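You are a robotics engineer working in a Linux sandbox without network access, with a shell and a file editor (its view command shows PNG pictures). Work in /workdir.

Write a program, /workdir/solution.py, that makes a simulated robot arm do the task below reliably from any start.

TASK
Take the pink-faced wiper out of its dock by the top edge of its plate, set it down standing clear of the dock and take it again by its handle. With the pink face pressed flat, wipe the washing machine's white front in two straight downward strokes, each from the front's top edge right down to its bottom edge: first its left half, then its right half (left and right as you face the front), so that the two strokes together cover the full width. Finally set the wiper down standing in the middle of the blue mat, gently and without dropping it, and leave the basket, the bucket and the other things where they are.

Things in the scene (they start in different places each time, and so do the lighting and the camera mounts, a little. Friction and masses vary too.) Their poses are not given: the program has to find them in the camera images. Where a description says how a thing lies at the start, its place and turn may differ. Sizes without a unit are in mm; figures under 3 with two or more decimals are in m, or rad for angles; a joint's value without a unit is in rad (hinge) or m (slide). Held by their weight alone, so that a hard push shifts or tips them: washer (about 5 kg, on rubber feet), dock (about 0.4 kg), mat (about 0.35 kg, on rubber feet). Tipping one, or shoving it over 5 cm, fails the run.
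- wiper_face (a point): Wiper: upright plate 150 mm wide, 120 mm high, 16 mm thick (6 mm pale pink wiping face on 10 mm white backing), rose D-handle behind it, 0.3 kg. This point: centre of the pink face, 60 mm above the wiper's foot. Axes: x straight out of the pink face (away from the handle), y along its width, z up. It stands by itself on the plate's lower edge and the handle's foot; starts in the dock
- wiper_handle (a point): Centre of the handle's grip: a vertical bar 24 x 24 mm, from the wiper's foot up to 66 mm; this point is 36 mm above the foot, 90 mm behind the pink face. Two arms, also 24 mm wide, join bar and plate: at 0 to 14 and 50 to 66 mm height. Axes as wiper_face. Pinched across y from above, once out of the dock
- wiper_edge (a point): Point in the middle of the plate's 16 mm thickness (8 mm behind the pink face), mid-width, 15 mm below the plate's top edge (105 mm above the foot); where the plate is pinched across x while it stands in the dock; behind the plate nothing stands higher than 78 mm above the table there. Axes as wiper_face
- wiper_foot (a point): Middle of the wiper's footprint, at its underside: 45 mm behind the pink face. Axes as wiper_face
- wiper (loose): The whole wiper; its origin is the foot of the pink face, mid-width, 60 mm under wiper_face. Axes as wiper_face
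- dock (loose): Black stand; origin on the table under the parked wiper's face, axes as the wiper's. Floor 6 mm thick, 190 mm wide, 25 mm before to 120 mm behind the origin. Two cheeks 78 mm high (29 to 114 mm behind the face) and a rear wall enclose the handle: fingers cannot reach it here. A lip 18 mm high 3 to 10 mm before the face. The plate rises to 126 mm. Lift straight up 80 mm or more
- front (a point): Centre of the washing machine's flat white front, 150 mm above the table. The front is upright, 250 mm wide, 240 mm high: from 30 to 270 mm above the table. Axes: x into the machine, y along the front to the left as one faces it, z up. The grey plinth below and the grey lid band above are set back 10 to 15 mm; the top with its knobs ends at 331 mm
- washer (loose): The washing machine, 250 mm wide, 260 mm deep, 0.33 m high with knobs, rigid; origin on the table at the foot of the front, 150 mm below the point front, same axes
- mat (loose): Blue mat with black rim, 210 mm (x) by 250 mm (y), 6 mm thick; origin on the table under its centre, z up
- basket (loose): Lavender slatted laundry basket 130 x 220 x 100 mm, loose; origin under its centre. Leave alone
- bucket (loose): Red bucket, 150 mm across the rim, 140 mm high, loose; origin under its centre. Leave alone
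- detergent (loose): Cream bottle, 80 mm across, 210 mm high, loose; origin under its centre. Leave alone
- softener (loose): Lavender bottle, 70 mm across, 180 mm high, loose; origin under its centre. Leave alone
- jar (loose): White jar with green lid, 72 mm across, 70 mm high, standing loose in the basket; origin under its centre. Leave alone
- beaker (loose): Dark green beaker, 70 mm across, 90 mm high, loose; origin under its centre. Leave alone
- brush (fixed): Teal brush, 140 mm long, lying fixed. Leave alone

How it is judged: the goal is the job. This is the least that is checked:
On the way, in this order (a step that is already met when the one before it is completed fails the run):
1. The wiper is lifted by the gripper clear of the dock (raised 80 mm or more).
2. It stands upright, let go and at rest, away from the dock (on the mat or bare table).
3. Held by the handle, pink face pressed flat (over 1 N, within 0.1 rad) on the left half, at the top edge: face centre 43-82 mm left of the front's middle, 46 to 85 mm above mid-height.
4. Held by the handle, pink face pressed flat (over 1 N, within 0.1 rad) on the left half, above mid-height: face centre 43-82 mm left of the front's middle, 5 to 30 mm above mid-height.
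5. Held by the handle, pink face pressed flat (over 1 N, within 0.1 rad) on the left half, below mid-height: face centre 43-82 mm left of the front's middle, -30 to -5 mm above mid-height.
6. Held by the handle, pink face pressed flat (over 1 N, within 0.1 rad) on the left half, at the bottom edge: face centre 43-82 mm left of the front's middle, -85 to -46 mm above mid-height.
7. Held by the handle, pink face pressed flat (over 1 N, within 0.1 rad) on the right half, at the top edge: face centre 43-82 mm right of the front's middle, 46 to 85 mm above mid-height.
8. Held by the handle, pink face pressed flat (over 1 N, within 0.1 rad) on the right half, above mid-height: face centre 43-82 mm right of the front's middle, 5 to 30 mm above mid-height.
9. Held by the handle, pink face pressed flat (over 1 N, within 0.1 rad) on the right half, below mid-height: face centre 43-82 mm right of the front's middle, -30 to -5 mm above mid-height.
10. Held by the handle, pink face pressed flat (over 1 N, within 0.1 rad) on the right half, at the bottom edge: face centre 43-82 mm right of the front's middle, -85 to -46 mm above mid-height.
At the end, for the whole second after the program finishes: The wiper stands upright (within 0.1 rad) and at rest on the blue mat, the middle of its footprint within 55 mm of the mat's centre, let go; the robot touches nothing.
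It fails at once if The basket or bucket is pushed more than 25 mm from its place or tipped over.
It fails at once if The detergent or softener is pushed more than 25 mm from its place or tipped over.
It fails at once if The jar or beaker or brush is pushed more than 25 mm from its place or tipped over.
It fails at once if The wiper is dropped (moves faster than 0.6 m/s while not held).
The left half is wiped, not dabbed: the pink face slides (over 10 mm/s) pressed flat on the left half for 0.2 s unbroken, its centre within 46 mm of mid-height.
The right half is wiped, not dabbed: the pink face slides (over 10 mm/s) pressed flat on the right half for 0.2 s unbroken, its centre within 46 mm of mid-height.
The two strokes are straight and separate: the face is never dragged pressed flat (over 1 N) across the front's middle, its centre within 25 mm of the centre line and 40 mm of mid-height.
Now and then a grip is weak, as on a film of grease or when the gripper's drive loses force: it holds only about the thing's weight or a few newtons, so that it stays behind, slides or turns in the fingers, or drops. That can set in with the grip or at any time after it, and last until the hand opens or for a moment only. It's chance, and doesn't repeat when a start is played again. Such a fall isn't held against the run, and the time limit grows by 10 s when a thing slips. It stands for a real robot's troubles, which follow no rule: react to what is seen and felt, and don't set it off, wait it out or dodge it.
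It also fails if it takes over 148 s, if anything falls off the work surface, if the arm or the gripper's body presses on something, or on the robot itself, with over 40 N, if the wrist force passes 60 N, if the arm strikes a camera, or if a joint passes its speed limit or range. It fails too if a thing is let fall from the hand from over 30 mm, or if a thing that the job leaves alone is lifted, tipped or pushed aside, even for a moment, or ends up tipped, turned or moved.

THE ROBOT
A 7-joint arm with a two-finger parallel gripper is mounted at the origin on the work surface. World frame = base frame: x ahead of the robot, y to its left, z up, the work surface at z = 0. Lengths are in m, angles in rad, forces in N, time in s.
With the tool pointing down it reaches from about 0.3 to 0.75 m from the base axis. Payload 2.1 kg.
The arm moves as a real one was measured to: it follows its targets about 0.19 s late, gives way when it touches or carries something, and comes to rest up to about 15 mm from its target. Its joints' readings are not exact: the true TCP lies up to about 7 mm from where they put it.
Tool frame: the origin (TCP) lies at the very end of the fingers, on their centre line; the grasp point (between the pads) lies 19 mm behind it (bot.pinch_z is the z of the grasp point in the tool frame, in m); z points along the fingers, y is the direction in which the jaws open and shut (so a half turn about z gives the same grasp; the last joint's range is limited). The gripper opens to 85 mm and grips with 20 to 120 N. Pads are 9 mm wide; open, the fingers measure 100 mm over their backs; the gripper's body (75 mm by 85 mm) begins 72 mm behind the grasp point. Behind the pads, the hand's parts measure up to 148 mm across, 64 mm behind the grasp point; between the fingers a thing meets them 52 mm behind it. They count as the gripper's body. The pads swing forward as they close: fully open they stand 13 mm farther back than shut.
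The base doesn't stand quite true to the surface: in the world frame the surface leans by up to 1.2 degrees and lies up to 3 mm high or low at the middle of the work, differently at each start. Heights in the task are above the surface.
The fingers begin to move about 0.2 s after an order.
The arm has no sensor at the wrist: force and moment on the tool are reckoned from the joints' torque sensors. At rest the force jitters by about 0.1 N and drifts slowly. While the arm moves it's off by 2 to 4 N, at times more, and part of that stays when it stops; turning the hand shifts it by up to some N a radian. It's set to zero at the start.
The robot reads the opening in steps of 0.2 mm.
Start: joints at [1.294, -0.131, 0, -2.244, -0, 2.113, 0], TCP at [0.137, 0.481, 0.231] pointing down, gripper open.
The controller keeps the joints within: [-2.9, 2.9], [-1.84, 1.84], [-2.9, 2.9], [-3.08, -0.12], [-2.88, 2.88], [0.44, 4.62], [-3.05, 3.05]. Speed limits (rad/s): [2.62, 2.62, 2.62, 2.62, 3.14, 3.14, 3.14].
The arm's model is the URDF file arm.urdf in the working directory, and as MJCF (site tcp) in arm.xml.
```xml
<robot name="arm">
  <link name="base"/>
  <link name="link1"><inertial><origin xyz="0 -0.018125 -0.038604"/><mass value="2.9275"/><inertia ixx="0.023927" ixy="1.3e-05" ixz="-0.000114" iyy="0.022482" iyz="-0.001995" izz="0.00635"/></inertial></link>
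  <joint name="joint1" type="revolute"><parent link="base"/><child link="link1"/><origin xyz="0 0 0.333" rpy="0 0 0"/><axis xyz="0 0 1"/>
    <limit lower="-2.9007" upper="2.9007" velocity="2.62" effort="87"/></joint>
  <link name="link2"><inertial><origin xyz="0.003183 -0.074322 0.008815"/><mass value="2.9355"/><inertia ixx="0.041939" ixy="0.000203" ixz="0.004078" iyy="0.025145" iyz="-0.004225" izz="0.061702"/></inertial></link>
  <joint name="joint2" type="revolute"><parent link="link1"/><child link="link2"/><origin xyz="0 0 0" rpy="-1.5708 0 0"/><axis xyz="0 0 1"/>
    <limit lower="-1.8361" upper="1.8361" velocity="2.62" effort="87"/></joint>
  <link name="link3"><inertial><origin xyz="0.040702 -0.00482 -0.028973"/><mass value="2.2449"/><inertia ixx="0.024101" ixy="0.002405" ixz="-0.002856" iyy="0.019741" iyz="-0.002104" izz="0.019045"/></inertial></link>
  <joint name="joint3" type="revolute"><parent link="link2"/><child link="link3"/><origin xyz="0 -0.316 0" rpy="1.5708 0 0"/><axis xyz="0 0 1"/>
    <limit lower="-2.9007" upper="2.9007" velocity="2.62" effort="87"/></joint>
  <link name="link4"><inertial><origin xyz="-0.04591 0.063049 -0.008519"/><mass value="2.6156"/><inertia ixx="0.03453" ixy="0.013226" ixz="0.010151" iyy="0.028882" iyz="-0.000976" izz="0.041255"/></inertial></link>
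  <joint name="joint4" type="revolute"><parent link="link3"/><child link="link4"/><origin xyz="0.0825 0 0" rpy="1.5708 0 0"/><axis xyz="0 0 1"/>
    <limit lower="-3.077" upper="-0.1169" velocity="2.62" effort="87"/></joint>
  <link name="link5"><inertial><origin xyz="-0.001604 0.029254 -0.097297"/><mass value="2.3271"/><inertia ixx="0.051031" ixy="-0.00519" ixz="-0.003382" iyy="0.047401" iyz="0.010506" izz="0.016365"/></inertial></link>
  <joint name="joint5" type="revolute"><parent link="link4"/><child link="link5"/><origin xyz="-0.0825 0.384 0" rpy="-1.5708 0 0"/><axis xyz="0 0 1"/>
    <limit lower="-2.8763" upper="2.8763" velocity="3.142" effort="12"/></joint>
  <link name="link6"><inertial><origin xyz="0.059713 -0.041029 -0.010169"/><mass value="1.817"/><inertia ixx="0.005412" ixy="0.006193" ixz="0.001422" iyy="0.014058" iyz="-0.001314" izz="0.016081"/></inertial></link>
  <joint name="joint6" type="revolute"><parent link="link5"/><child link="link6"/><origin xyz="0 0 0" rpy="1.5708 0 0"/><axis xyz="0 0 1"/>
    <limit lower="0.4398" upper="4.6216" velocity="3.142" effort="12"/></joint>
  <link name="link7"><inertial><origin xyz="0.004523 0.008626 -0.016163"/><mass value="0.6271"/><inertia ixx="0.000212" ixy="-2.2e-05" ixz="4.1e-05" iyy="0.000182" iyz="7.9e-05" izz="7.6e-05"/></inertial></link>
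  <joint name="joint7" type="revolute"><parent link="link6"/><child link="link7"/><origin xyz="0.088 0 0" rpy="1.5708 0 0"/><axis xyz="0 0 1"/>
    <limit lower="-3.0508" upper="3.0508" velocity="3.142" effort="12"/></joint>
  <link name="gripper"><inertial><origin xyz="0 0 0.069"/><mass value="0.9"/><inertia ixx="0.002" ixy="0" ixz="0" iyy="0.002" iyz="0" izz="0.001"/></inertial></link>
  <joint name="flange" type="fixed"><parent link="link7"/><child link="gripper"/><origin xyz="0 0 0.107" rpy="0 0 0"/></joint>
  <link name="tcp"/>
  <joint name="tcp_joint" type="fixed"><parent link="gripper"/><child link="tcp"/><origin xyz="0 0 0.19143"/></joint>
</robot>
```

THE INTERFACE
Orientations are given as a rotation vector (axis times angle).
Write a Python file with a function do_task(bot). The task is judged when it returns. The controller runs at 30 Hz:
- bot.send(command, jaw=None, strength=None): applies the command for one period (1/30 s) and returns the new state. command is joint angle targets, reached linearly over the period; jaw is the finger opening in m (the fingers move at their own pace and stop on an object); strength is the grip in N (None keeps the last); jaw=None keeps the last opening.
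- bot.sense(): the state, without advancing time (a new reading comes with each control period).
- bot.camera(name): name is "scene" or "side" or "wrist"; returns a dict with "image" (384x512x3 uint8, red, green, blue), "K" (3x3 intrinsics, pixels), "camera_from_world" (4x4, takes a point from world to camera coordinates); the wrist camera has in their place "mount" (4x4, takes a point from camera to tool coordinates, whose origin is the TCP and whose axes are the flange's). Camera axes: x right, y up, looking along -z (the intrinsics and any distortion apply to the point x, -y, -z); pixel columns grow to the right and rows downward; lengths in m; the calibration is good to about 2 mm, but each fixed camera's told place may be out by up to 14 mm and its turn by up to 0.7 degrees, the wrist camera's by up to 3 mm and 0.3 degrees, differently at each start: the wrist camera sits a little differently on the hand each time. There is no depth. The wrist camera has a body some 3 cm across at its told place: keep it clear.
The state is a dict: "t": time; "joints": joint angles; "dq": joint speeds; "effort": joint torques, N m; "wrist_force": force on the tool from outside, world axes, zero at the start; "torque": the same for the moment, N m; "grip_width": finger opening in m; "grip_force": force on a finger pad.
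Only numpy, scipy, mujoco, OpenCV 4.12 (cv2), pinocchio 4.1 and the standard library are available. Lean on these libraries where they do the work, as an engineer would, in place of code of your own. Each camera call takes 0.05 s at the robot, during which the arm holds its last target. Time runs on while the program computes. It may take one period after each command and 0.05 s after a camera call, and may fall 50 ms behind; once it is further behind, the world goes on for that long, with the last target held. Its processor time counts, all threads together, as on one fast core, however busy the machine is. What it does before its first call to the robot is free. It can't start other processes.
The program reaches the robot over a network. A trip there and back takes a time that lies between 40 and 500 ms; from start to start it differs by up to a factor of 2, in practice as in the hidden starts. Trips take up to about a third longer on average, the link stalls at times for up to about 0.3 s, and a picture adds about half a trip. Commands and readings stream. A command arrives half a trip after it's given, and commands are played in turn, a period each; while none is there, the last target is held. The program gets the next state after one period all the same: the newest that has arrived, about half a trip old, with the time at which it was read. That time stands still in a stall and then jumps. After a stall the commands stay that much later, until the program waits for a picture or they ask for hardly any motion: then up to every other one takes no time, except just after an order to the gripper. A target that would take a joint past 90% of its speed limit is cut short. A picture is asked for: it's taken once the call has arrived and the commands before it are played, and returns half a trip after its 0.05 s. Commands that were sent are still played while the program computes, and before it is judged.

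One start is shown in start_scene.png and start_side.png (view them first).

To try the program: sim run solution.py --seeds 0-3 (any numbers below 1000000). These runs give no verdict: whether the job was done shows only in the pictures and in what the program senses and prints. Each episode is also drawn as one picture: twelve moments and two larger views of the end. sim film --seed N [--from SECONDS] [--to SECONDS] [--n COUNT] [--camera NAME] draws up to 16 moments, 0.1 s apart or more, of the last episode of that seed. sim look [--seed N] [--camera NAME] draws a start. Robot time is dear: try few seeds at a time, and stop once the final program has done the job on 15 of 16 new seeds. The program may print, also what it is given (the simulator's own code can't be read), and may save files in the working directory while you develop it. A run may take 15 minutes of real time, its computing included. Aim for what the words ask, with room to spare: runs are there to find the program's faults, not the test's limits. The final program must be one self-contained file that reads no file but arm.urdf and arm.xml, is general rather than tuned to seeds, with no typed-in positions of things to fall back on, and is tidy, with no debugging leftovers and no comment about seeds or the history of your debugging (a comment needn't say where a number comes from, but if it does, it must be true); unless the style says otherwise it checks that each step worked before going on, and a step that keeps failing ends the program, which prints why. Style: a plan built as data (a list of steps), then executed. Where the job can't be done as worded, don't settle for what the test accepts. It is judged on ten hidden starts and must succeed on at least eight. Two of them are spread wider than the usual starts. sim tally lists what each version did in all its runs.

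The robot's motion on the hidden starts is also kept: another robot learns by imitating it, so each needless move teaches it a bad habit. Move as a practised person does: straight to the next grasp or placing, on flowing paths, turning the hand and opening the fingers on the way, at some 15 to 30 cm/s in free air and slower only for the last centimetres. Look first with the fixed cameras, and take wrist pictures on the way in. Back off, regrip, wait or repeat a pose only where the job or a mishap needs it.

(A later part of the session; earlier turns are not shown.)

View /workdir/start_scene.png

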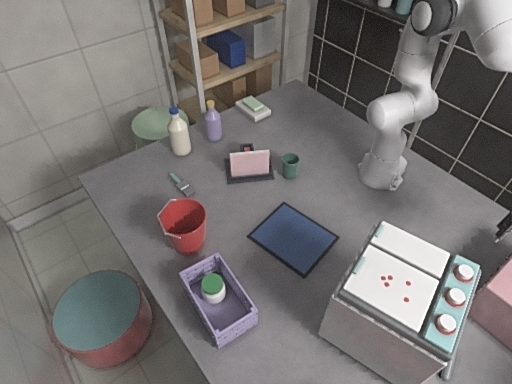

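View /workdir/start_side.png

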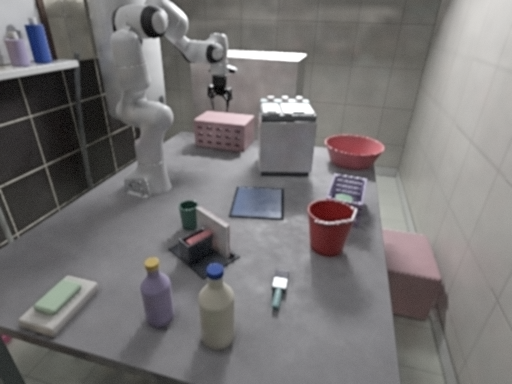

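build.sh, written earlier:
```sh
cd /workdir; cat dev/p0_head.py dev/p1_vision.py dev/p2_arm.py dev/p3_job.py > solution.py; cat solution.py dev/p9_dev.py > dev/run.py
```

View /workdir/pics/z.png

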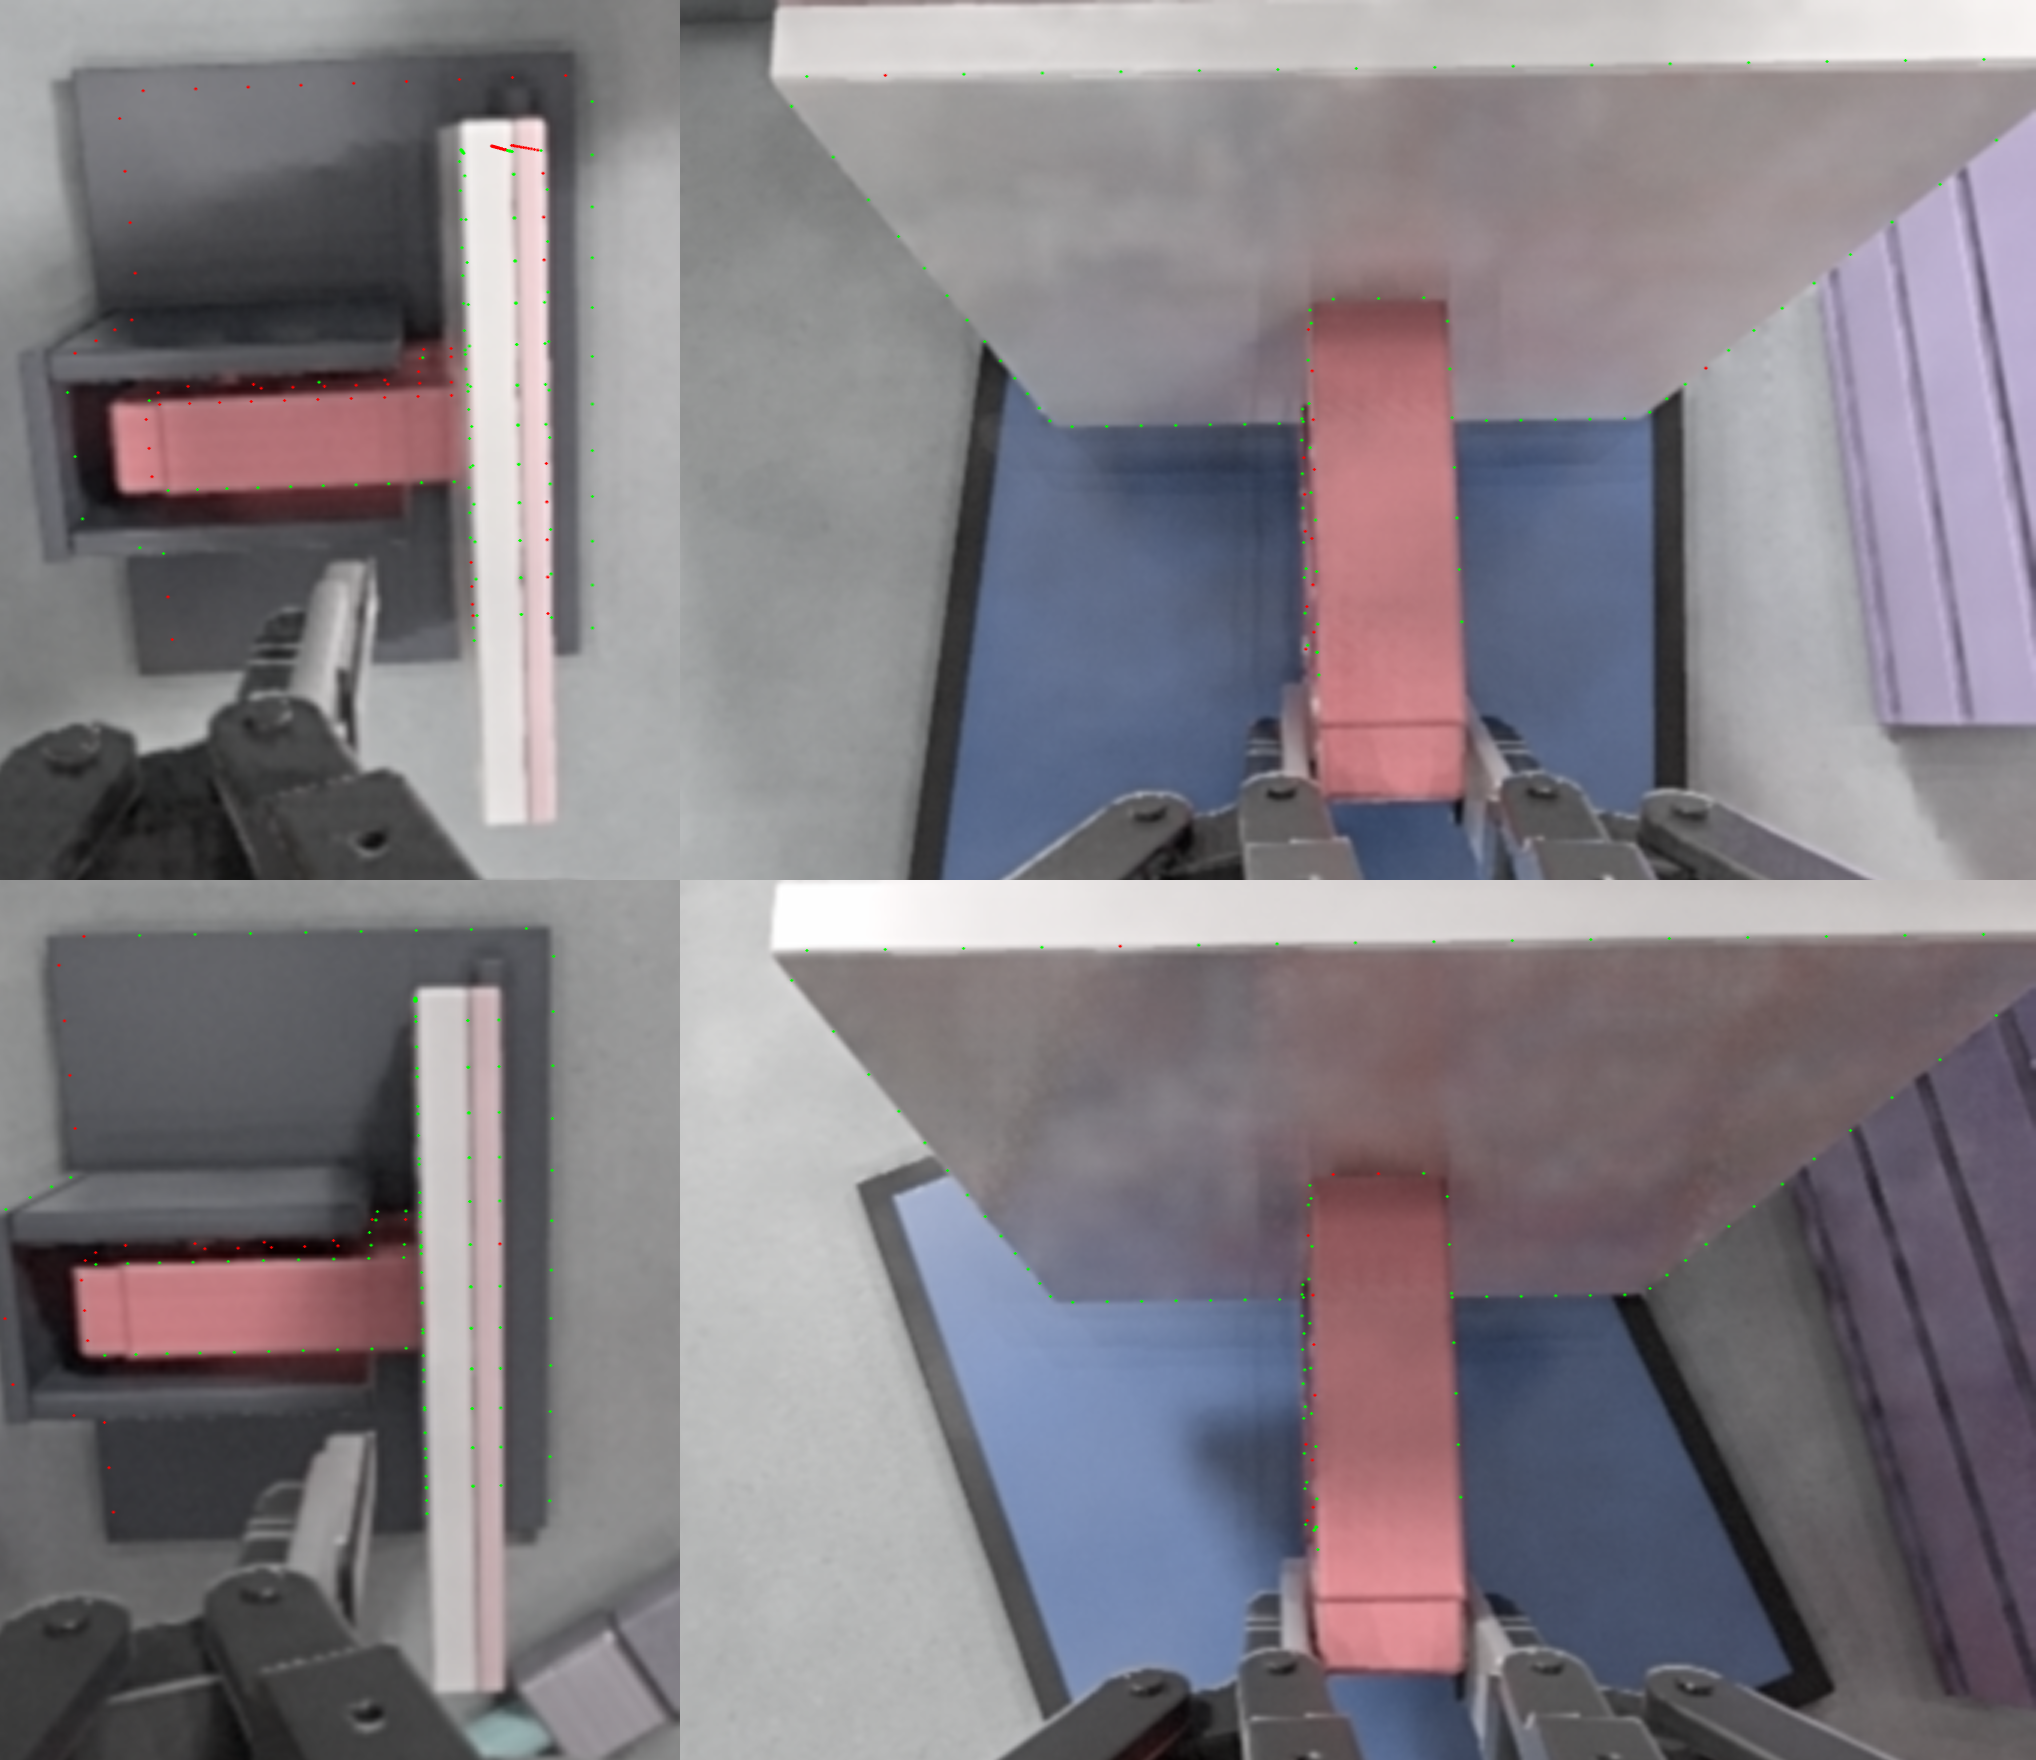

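```bash
cd /workdir; python3 - <<'E'
s=open('dev/p1_vision.py').read()
s=s.replace('''                if counts[k] > 1:
                    edges += [(*p, *axis) for p in grid(ticks, ends)]
''','''                edges += [(*p, *axis) for p in grid(ticks, ends)]
''')
a=s.index("    return Body([(HAND");b=s.index("# ---------------------------------------------------------------- vision")
s=s[:a]+'''    side = [(-8, 8, w - 2, w + 16, -60, 2 - w / 4), (-17, 17, w - 2, w + 45, -110, -50 - w / 4)]
    return Body([(HAND, x0, x1, *sorted((s * y0, s * y1)), z0, z1)
                 for x0, x1, y0, y1, z0, z1 in side for s in (-1, 1)]
                + [(HAND, -10, 30, -45, 45, -110, -90)], step=100)


'''+s[b:]
s=s.replace('''        along /= norm(along)[:, None] + 1e-9
''','''        side_on = norm(along) > 0.0003 * view.focal[0] / local[seen, 2]
        along /= norm(along)[:, None] + 1e-9
''').replace("& (paint != HAND).all(0)","& (paint != HAND).all(0) & side_on")
a=s.index("    def votes(");b=s.index("    def nearest")
s=s[:a]+'''    def votes(self, moves, slack):
        """Support from the image, within slack pixels, for each row of moves."""
        width = len(self.offsets)
        support = maximum_filter1d(self.strength / (self.strength + 12), 1 + 2 * int(2 * slack))
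        support[:, [0, -1]] = 0
        k = np.clip((2 * moves + (width // 2 + 0.5)).astype(int), 0, width - 1)
        return support.take(k + width * np.arange(len(support))).sum(1)

'''+s[b:]
a=s.index("def edge_vote(");b=s.index("def twists(")
s=s[:a]+'''def edge_vote(view, camera, parts, T, moves, others):
    """The pose near T that the edges like best, searched from a grid of twists in T's axes."""
    def placed(twist):
        moved = T @ pose(twist[:3], twist[3:])
        return seen_from(camera, {**others, **{body: moved @ P for body, P in parts.items()}})

    scale = view.focal[0] / max(norm((inverse(camera) @ T)[:3, 3]), 0.12)
    extent = np.abs(moves).max(0)
    step = np.where(moves > 1e-9, moves, extent).min(0)
    reach = min(48, np.ceil(scale * (norm(extent[:3]) + 0.1 * norm(extent[3:]))) + 1)
    probes = [placed(1e-4 * e) for e in np.eye(6)]
    edges = [Edges(view, body, placed(np.zeros(6)), reach) for body in parts]
    slopes = [np.array([e.moved(p[e.body]) / 1e-4 for p in probes]) for e in edges]
    for level in range(3):
        if level:
            step = step / 2
            finer = twists(*[(s, s) if s else 0 for s in step])
            moves = (moves[:12, None] + finer).reshape(-1, 6)
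        slack = 0.4 * scale * step[:3].max()
        total = 1 + sum(e.votes(moves @ slope, slack) for e, slope in zip(edges, slopes))
        moves = moves[np.argsort(total * (0.03 * norm(moves / (extent + 1e-9)) ** 2 - 1))]
    return T @ pose(moves[0, :3], moves[0, 3:])


'''+s[b:]
a=s.index("LEVEL_MOVES =");b=s.index("def best_match")
s=s[:a]+'''LEVEL_MOVES = twists((0.035, 0.007), (0.035, 0.007), 0, 0, 0, (0.15, 0.05))
NEAR_MOVES = twists((0.024, 0.004), (0.024, 0.004), (0.024, 0.006), 0, 0, (0.04, 0.04))


'''+s[b:]
open('dev/p1_vision.py','w').write(s)
s=open('dev/p0_head.py').read()
s=s.replace("gaussian_filter1d","maximum_filter1d")
open('dev/p0_head.py','w').write(s)
s=open('dev/p3_job.py').read()
s=s.replace("SLIP_MOVES = twists((0.008, 0.001), (0.002, 0.002), (0.008, 0.001), 0, (0.06, 0.015), 0)","SLIP_MOVES = twists((0.008, 0.002), (0.002, 0.002), (0.008, 0.002), 0, (0.06, 0.02), 0)")
open('dev/p3_job.py','w').write(s)
E
sh dev/build.sh; cat > dev/cal4.py <<'E'
from lib import *
from scipy.optimize import least_squares
runs=['r0_0','r2_0','r3_0','r4_0','r6_0','r9_0']; M=[]; X0=[]; ims=[]
PIV=pose([-.09,0,.038])
def match(v,T,hand):
    e=Edges(v,WIPER,seen_from(v.pose,{**hand,WIPER:T}),2); o,f=e.nearest(); f&=abs(o)<1.2
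    return e.points[f],(e.pixels+o[:,None]*e.across)[f],e.across[f]
for r,n in enumerate(runs):
    L=load(n); t=time.process_time(); w=World({p[0]:view(p) for p in L['pics'][:2]}); t1=time.process_time(); v=view(L['pics'][2]); hand={hand_outline(.058):v.tool}
    b=w[DOCK]; w.look(v,hand,docked=True); print(n,'%.2f %.2f'%(t1-t,time.process_time()-t1),np.array(list(w.quality.values())),difference(w[DOCK],b),w.x[:3],w.x[24:])
    ims.append(draw(v,seen_from(v.pose,{**hand,DOCK:w[DOCK],WIPER:w[DOCK]@DOCK_SEAT}),4,(150,90,320,310),24))
    tk=L['ticks']; gw=np.array([k['s']['grip_force'] for k in tk]); on=np.flatnonzero(np.diff((gw>5)*1)==1); off=np.flatnonzero(np.diff((gw>5)*1)==-1)
    Tg=KIN.forward(tk[on[1]+8]['s']['joints']); Tr=KIN.forward(tk[off[1]-2]['s']['joints'])
    for i,base in ((3,Tg),(6,None),(7,Tr)):
        v=view(L['pics'][i]); hand={hand_outline(.022 if base is None else .062):v.tool}; B=v.tool if base is None else base
        g=B@inverse(HANDLE.tool)@PIV; parts={WIPER:inverse(PIV)}
        T=edge_vote(v,v.pose,parts,g,SLIP_MOVES,hand); q,T=rigid_fit(v,v.pose,parts,T,[.005,.005,.005,.02,.05,.02],(4,3,2),hand)
        print('   ',i,'%.2f'%q,difference(inverse(g)@T,np.eye(4))); M.append((r,i,v,g,*match(v,T@parts[WIPER],hand)))
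grid(ims,3)
def res(x):
    out=[]
    for r,i,v,g,P,U,N in M:
        z=x[10+r*11:][:11]; e=x[:6]+z[:6]
        T=g@pose([z[6],z[9] if i==3 else 0,z[7]],[0,z[8],z[10] if i==3 else 0])@inverse(PIV)
        p=apply(inverse(v.pose@pose(e[:3],e[3:]))@T,P); n=p[:,:2]/p[:,2:]; r2=(n*n).sum(1,keepdims=True)
        out.append(((n*(1+x[6]*r2)*v.focal*(1+x[7])+v.centre+x[8:10]-U)*N).sum(1))
    return np.r_[np.concatenate(out)/.7,x/sig]
for k,f,c in ((1e-6,1e-6,1e-4),(1e-6,.02,1e-4),(.05,.02,2)):
    sig=np.r_[[.003]*3,[.02]*3,k,f,c,c,np.tile([.001]*3+[.002]*3+[.002,.002,.008,.002,.01],len(runs))]
    r=least_squares(res,sig*0,x_scale=sig,loss='soft_l1'); print('%.0f'%r.cost,r.x[:10]); print(r.x[10:].reshape(-1,11)*1e3) if k<.01 and f>.01 else 0
E
python3 dev/cal4.py
```

View /workdir/pics/z.png

```text
r0_0 0.89 0.12 [0.     0.5652 0.3409 0.5971] [ 0.0082 -0.0034  0.0017 -0.0035  0.0015  0.0385] [0.0013 0.019  0.0047] [-0.0036  0.0008 -0.0009  0.0018 -0.0015 -0.0193]
    3 0.94 [-0.0006  0.     -0.0004 -0.0004  0.0049 -0.0023]
    6 0.83 [ 0.0018 -0.0022  0.001   0.0034  0.0085  0.0139]
    7 0.95 [-0.0012 -0.0017 -0.0005 -0.0109  0.0449  0.0089]
r2_0 0.82 0.15 [0.     0.4146 0.7273 0.9137] [ 0.0071 -0.0113  0.0033 -0.0209  0.0012  0.0028] [-0.0001  0.0137 -0.0125] [-0.0028  0.002  -0.0014  0.0166 -0.0018 -0.0128]
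    3 0.89 [-0.0007  0.0001  0.0001  0.0021 -0.0012 -0.0005]
    6 0.89 [ 0.0021 -0.0017  0.0026 -0.005   0.0042  0.0148]
    7 0.91 [-0.0005 -0.0015  0.0004 -0.0014  0.0247  0.0106]
r3_0 1.02 0.13 [0.     0.65   0.6818 0.8333] [ 0.003  -0.0056  0.     -0.0117 -0.0002  0.019 ] [-0.0014 -0.003  -0.0183] [-0.0009  0.0001  0.0007  0.0094 -0.     -0.0121]
    3 0.96 [-0.0006  0.0003 -0.0009  0.0006 -0.0018 -0.0026]
    6 0.80 [ 0.0019 -0.0015  0.0016 -0.0037  0.0089  0.0082]
    7 0.98 [-0.0006 -0.0003 -0.001  -0.0095  0.0144  0.0033]
r4_0 0.75 0.13 [0.     0.6774 0.6818 0.9037] [ 0.0069 -0.001   0.0024 -0.0164  0.0035  0.0251] [ 0.0012 -0.0009  0.0116] [-0.0032 -0.0027 -0.0012  0.0134 -0.0033 -0.015 ]
    3 0.93 [-0.0012 -0.0001 -0.0015 -0.0006  0.0015 -0.0015]
    6 0.86 [ 0.0012 -0.0015  0.0013 -0.005   0.0102  0.0082]
    7 0.94 [-0.0015 -0.0012 -0.0013 -0.0138  0.0317  0.0058]
r6_0 0.90 0.14 [0.     0.6721 0.6047 0.8986] [-0.0024 -0.0126  0.0052 -0.0164  0.0099  0.0257] [0.0016 0.0024 0.0039] [-0.0003  0.0024 -0.0032  0.0119 -0.0072 -0.0132]
    3 0.89 [-0.0007 -0.     -0.0013  0.0001 -0.0001 -0.0014]
    6 0.84 [ 0.0027 -0.0022  0.0019 -0.0033  0.011   0.0123]
    7 0.89 [-0.     -0.0017 -0.0007 -0.0027  0.0217  0.0068]
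r9_0 0.90 0.13 [0.     0.7143 0.434  0.777 ] [ 0.0125 -0.0113  0.0043 -0.0229 -0.0036  0.0334] [-0.0006 -0.0029  0.0116] [-0.0049  0.0008 -0.0024  0.0175  0.002  -0.0166]
    3 0.93 [-0.0002  0.0003 -0.001   0.0005 -0.0005 -0.0003]
    6 0.86 [ 0.0021 -0.0023  0.0004  0.0006  0.0108  0.0165]
    7 0.94 [-0.0004 -0.0018 -0.0009 -0.0085  0.0237  0.0121]
781 [-0.0015  0.0056  0.002   0.0339 -0.0006  0.0124  0.     -0.     -0.     -0.    ]
749 [-0.0015  0.0054  0.0035  0.0304 -0.0005  0.0127 -0.     -0.0093 -0.     -0.    ]
[[ -0.4419  -0.317    1.3298  -3.8845   0.8444   0.8533   1.3229  -3.6042 -13.5454   2.0728 -17.1117]
 [  0.7173   0.2256  -0.1126  -0.1189  -2.5696   1.1121   1.6947  -0.9424 -24.8415   1.6868 -14.9773]
 [ -0.2773   0.2697  -0.3653   1.4689   4.2743  -2.4593   1.7748  -1.6271 -25.9411   1.1175 -12.4661]
 [  0.4968   0.0791  -0.2764   0.9215  -0.9629  -2.0671   1.1774  -2.1452 -20.0398   1.3565 -12.5888]
 [ -0.1976  -0.0689   0.6394   6.9721  -0.498   -0.3402   3.865   -2.2958 -28.4447   2.0745 -15.298 ]
 [ -0.331    0.1034  -0.3884  -5.4966   0.3398   3.0647   0.7455  -2.5244 -14.4907   2.3489 -18.1093]]
736 [-0.0014  0.0053  0.0043  0.0462 -0.0021  0.0121  0.0005 -0.0072 -0.426  -4.5629]
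```

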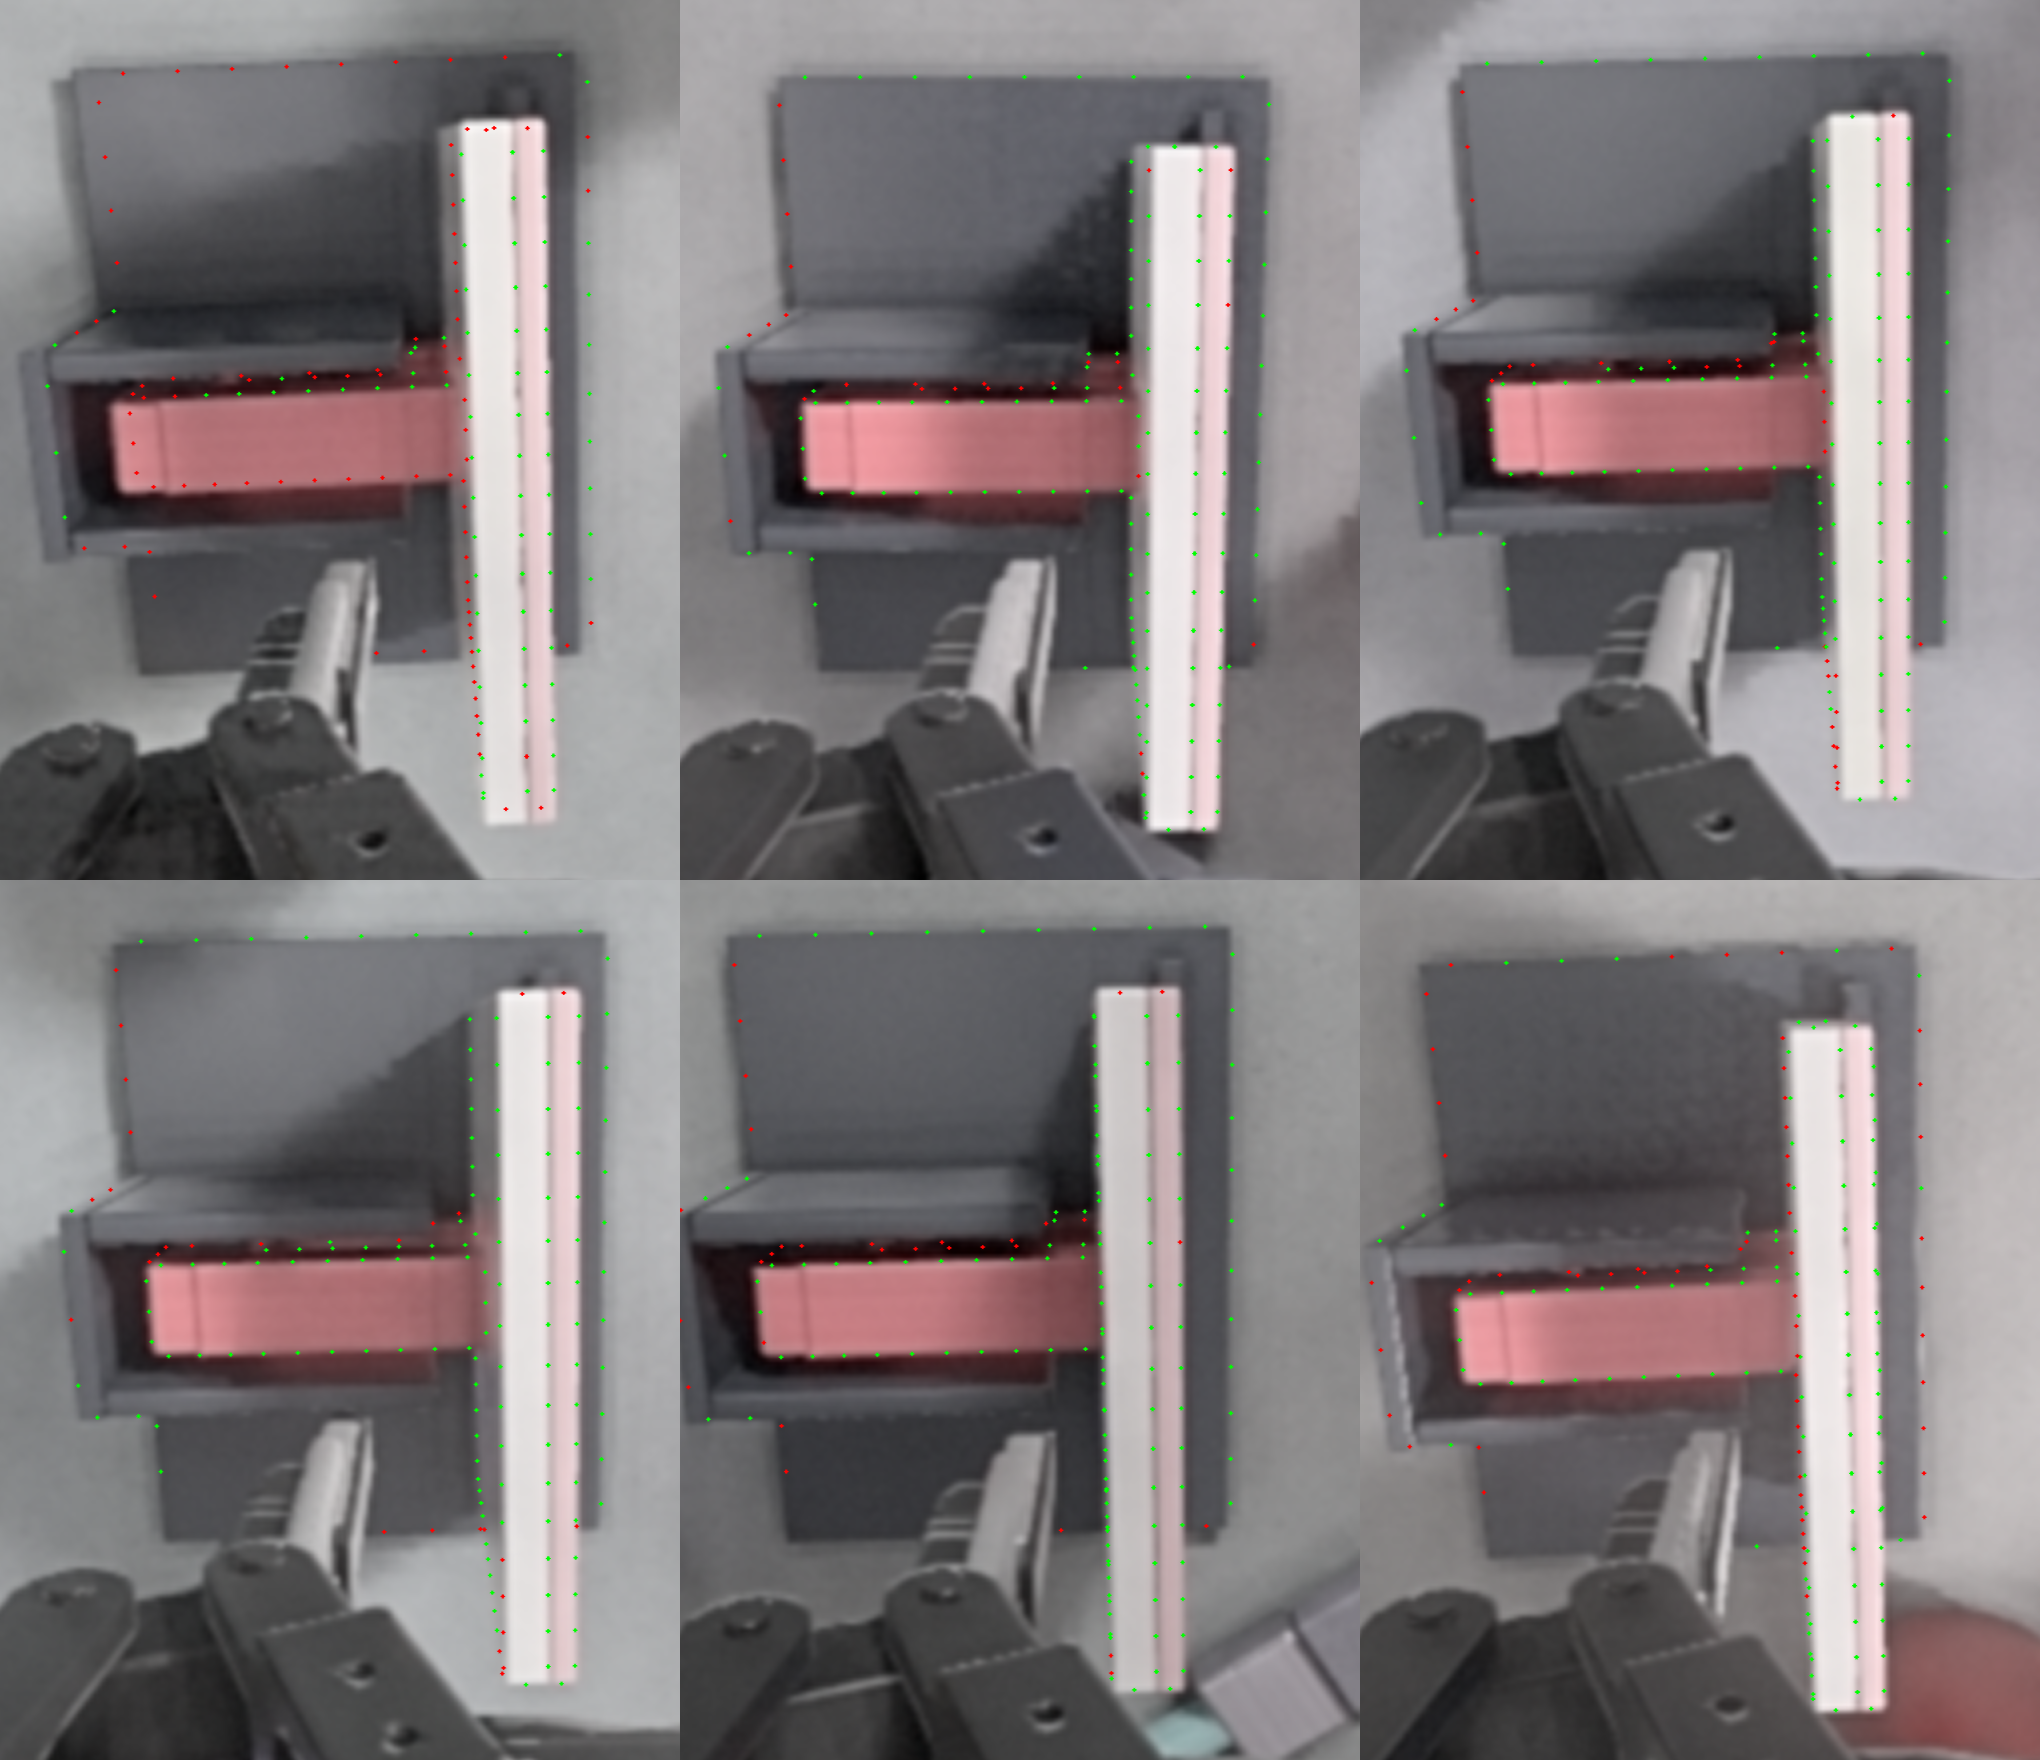

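```bash
cd /workdir; cat > dev/cal5.py <<'E'
from lib import *
from scipy.optimize import least_squares
from scipy.sparse import lil_matrix
runs=sys.argv[1:]; PIV=pose([-.09,0,.038]); C0=pose([-.0015,.005,.003],[.028,0,.0125]); M=[]; X0=[]
CUR=getattr(S,'WRIST_CORRECTION',None)
def match(v,b,pl):
    e=Edges(v,b,seen_from(v.pose,pl),2)
    if len(e.points)<8: return None
    o,f=e.nearest(); f&=abs(o)<1.2
    return (e.points[f],(e.pixels+o[:,None]*e.across)[f],e.across[f]) if f.mean()>.55 else None
for r,n in enumerate(runs):
    L=load(n); pics=L[1] if n=='ex1' else L['pics']; vs={p[0]:view(p) for p in pics[:2]}; w=World(vs); th=w.things(w.x); X0.append(w.x[:12].copy())
    for k,(nm,v) in enumerate(vs.items()):
        v.told=v.pose; v.pose=w.camera(nm,v,w.x)
        for b in th:
            m=match(v,b,{**th,WIPER:th[DOCK]@DOCK_SEAT})
            if m: M.append((r,nm,v,None,b,None,*m))
    if n!='ex1':
        tk=L['ticks']; gw=np.array([k['s']['grip_force'] for k in tk]); on=np.flatnonzero(np.diff((gw>5)*1)==1); off=np.flatnonzero(np.diff((gw>5)*1)==-1)
        qg,qr=tk[on[1]+8]['s']['joints'],tk[off[1]-2]['s']['joints']
    for i,p in enumerate(pics):
        if p[0]!='wrist': continue
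        v=view(p); v.mount=p[1]['mount']@np.diag([1,-1,-1,1.]); v.pose=v.tool@v.mount@C0; q=p[2]['joints']; hand={hand_outline(p[2]['grip_width']):v.tool}; docked=n=='ex1' or i==2
        if not docked:
            qb={3:qg,7:qr}.get(i,q); g=KIN.forward(qb)@inverse(HANDLE.tool)@PIV; parts={WIPER:inverse(PIV)}
            T=edge_vote(v,v.pose,parts,g,SLIP_MOVES,hand); _,T=rigid_fit(v,v.pose,parts,T,[.005,.005,.005,.02,.05,.02],(4,3,2),hand); hand[WIPER]=T@parts[WIPER]
            m=match(v,WIPER,hand)
            if m and i in(3,6,7): M.append((r,i,v,q,'held',qb,*m))
        for b in [WASHER,MAT]+[DOCK]*docked:
            parts={b:np.eye(4),**({WIPER:DOCK_SEAT} if b is DOCK else {})}; oth={**th,**hand}
            T=edge_vote(v,v.pose,parts,th[b],NEAR_MOVES,oth); _,T=rigid_fit(v,v.pose,parts,T,np.repeat([.01,.02],3),(3,2,2),oth)
            for pb,P in parts.items():
                m=match(v,pb,{**oth,**{k:T@s for k,s in parts.items()}})
                if m: M.append((r,i,v,q,b,None,apply(P,m[0]),*m[1:]))
NG,NR=29,42
def res1(m,G,z):
    r,i,v,q,b,qb,P,U,N=m; jo=G[10:17]+z[12:19]
    if q is None:
        k=6*(i=='side'); e=G[17+k:][:6]+z[25+k:][:6]; cam=nudged(v.told,e[:3],e[3:]); f=1;c=0;k1=0
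    else: e=G[:6]+z[19:25]; cam=KIN.forward(q+jo)@v.mount@pose(e[:3],e[3:]); f=1+G[6]; k1=G[7]; c=G[8:10]
    if b=='held': h=z[37:]; T=KIN.forward(qb+jo)@inverse(HANDLE.tool)@PIV@pose([h[0],h[3]*(i==3),h[1]],[0,h[2],h[4]*(i==3)])@inverse(PIV)
    else: T=w.things(X0[r]*np.r_[0,0,0,np.ones(9)]+z[:12])[b]
    p=apply(inverse(cam)@T,P); n=p[:,:2]/p[:,2:]
    return ((n*(1+k1*(n*n).sum(1,keepdims=True))*v.focal*f+v.centre+c-U)*N).sum(1)/.8
def solve(gs,js=.003):
    sig=np.r_[gs,np.tile(np.r_[.002,.012,.012,np.ones(9)*.1,[js]*7,[.0015]*3,[.0025]*3,np.full(12,.006),.003,.003,.012,.002,.012],len(runs))]; x=sig*0
    for it in range(7):
        H=np.diag(sig**-2.); g=-x/sig**2; cost=np.sum((x/sig)**2); rs=[]
        for m in M:
            idx=np.r_[:NG,NG+m[0]*NR:NG+(m[0]+1)*NR]; y=x[idx]; r0=res1(m,y[:NG],y[NG:]); J=np.zeros((len(r0),len(y)))
            for k in range(len(y)): y2=y.copy(); y2[k]+=1e-6; J[:,k]=(res1(m,y2[:NG],y2[NG:])-r0)/1e-6
            W=1/(1+(r0/(2 if it>2 else 10))**2); H[np.ix_(idx,idx)]+=J.T@(W[:,None]*J); g[idx]-=J.T@(W*r0); cost+=np.sum(4*np.log1p(r0**2/4)); rs.append(r0)
        x=x+np.linalg.solve(H,g)
    sd=np.sqrt(np.diag(np.linalg.inv(H)))
    print('cost %.0f rms wrist %.2f'%(cost,.8*np.concatenate([a for a,m in zip(rs,M) if m[3] is not None]).std()),'\n mount',x[:6]*1e3,'+-',sd[:6]*1e3,'\n f,k,c',x[6:10],'\n joints',x[10:17]*1e3,'\n fixed',x[17:29]*1e3); return x
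e=1e-7
solve(np.r_[[e]*6,e,e,e,e,[e]*7,[e]*12])
solve(np.r_[[e]*6,e,e,e,e,[.02]*7,[e]*12])
x=solve(np.r_[[.01]*3,[.03]*3,e,e,e,e,[e]*7,[e]*12]); z=x[NG:].reshape(-1,NR)*1e3; print(z[:,:3].round(1),z[:,12:25].round(1),z[:,37:].round(1),sep='\n')
solve(np.r_[[.01]*3,[.03]*3,.02,.05,3,3,[e]*7,[e]*12])
solve(np.r_[[.01]*3,[.03]*3,.02,.05,3,3,[.01]*7,[.01]*12])
E
time python3 dev/cal5.py ex1 r0_0 r2_0 r3_0 r4_0 r6_0 r9_0
```

```text
cost 5905 rms wrist 0.68 
 mount [-0.  0.  0.  0. -0.  0.] +- [0.0001 0.0001 0.0001 0.0001 0.0001 0.0001] 
 f,k,c [-0. -0.  0.  0.] 
 joints [ 0.  0. -0.  0.  0. -0.  0.] 
 fixed [ 0.  0.  0. -0.  0. -0.  0. -0.  0. -0.  0. -0.]
cost 5419 rms wrist 0.68 
 mount [-0. -0. -0.  0. -0.  0.] +- [0.0001 0.0001 0.0001 0.0001 0.0001 0.0001] 
 f,k,c [-0. -0.  0.  0.] 
 joints [  2.7779   6.0357  -0.2348   6.1301  23.3178 -13.4134   4.0632] 
 fixed [ 0.  0.  0. -0.  0. -0.  0. -0.  0. -0.  0.  0.]
cost 5678 rms wrist 0.69 
 mount [-0.9042  1.5351  0.0435  9.2154 -3.0526 13.0487] +- [0.5754 0.6222 0.7089 1.1692 1.0452 1.0343] 
 f,k,c [-0. -0.  0.  0.] 
 joints [ 0.  0. -0.  0.  0. -0.  0.] 
 fixed [ 0.  0.  0. -0.  0. -0.  0. -0.  0. -0.  0. -0.]
[[ -3.6   9.1 -14.5]
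 [  3.   33.9   0.1]
 [  4.7  16.9  -6.8]
 [ -2.6   6.7 -15.6]
 [ -1.1   1.1  18.5]
 [  3.6   8.5   9.2]
 [ -1.7  -7.3  10. ]]
[[  2.    2.    0.5   1.2  18.9  -5.1  -0.2   1.3   0.3   1.2  -3.2  -1.1  -0.7]
 [  2.8  -1.1  -2.4   1.3  15.4  -4.6   5.5  -0.2   1.2   1.3   7.1  -1.3   0.5]
 [  2.1   4.7   1.7   4.5  17.5 -12.7   7.7  -0.1   0.5  -5.9  -1.1   1.4   1.8]
 [  1.9   1.2   2.5  -2.6  18.1  -6.1   4.8  -0.1  -0.6   0.1   1.8   1.3  -3.1]
 [  0.3   1.5   0.6  -4.9  17.3  -5.7   4.2   0.1   0.9  -0.6   0.7  -0.2  -1.5]
 [  2.5  -0.4  -1.9   0.7  21.1 -11.5   4.6  -0.4  -2.    2.4   0.    0.   -0.8]
 [  2.4  -0.4  -1.2   2.   16.  -10.2   6.1  -0.6  -0.3   1.6  -5.2  -0.1   3.8]]
[[  0.    0.    0.    0.    0. ]
 [  1.9  -0.1   0.9   1.8 -15.7]
 [  0.5   7.8  -1.8   1.5 -12.7]
 [  2.9   0.8  -4.3   0.8  -9.6]
 [  0.4   0.8   2.5   1.1 -10.3]
 [  5.   -1.    0.    1.9 -11.1]
 [  1.5  -1.7   6.    2.2 -16.2]]
cost 5577 rms wrist 0.68 
 mount [-0.8287  1.0673  2.4544  5.0273 -1.5447 13.3963] +- [0.577  0.6268 0.7501 1.4311 1.1298 1.0367] 
 f,k,c [-0.0091 -0.0009  0.5915  0.9442] 
 joints [ 0.  0.  0. -0.  0. -0.  0.] 
 fixed [ 0.  0.  0. -0.  0. -0.  0. -0.  0. -0.  0. -0.]
cost 5160 rms wrist 0.67 
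 mount [-0.7729 -0.491   0.3924  1.5226 -2.3199 12.5958] +- [0.579  0.6414 0.8091 1.5794 1.1502 1.0486] 
 f,k,c [-0.0061 -0.0003  0.4745  0.3528] 
 joints [  4.6129   5.3194  -1.521    4.2333  20.9584 -10.4826   4.3049] 
 fixed [15.9291  6.2645  1.6792 -3.2737  6.441  -2.0293  4.3853 -2.029   6.0055 -2.7473  3.946  -0.2073]

real	1m20.356s
user	1m18.807s
sys	0m1.420s
```

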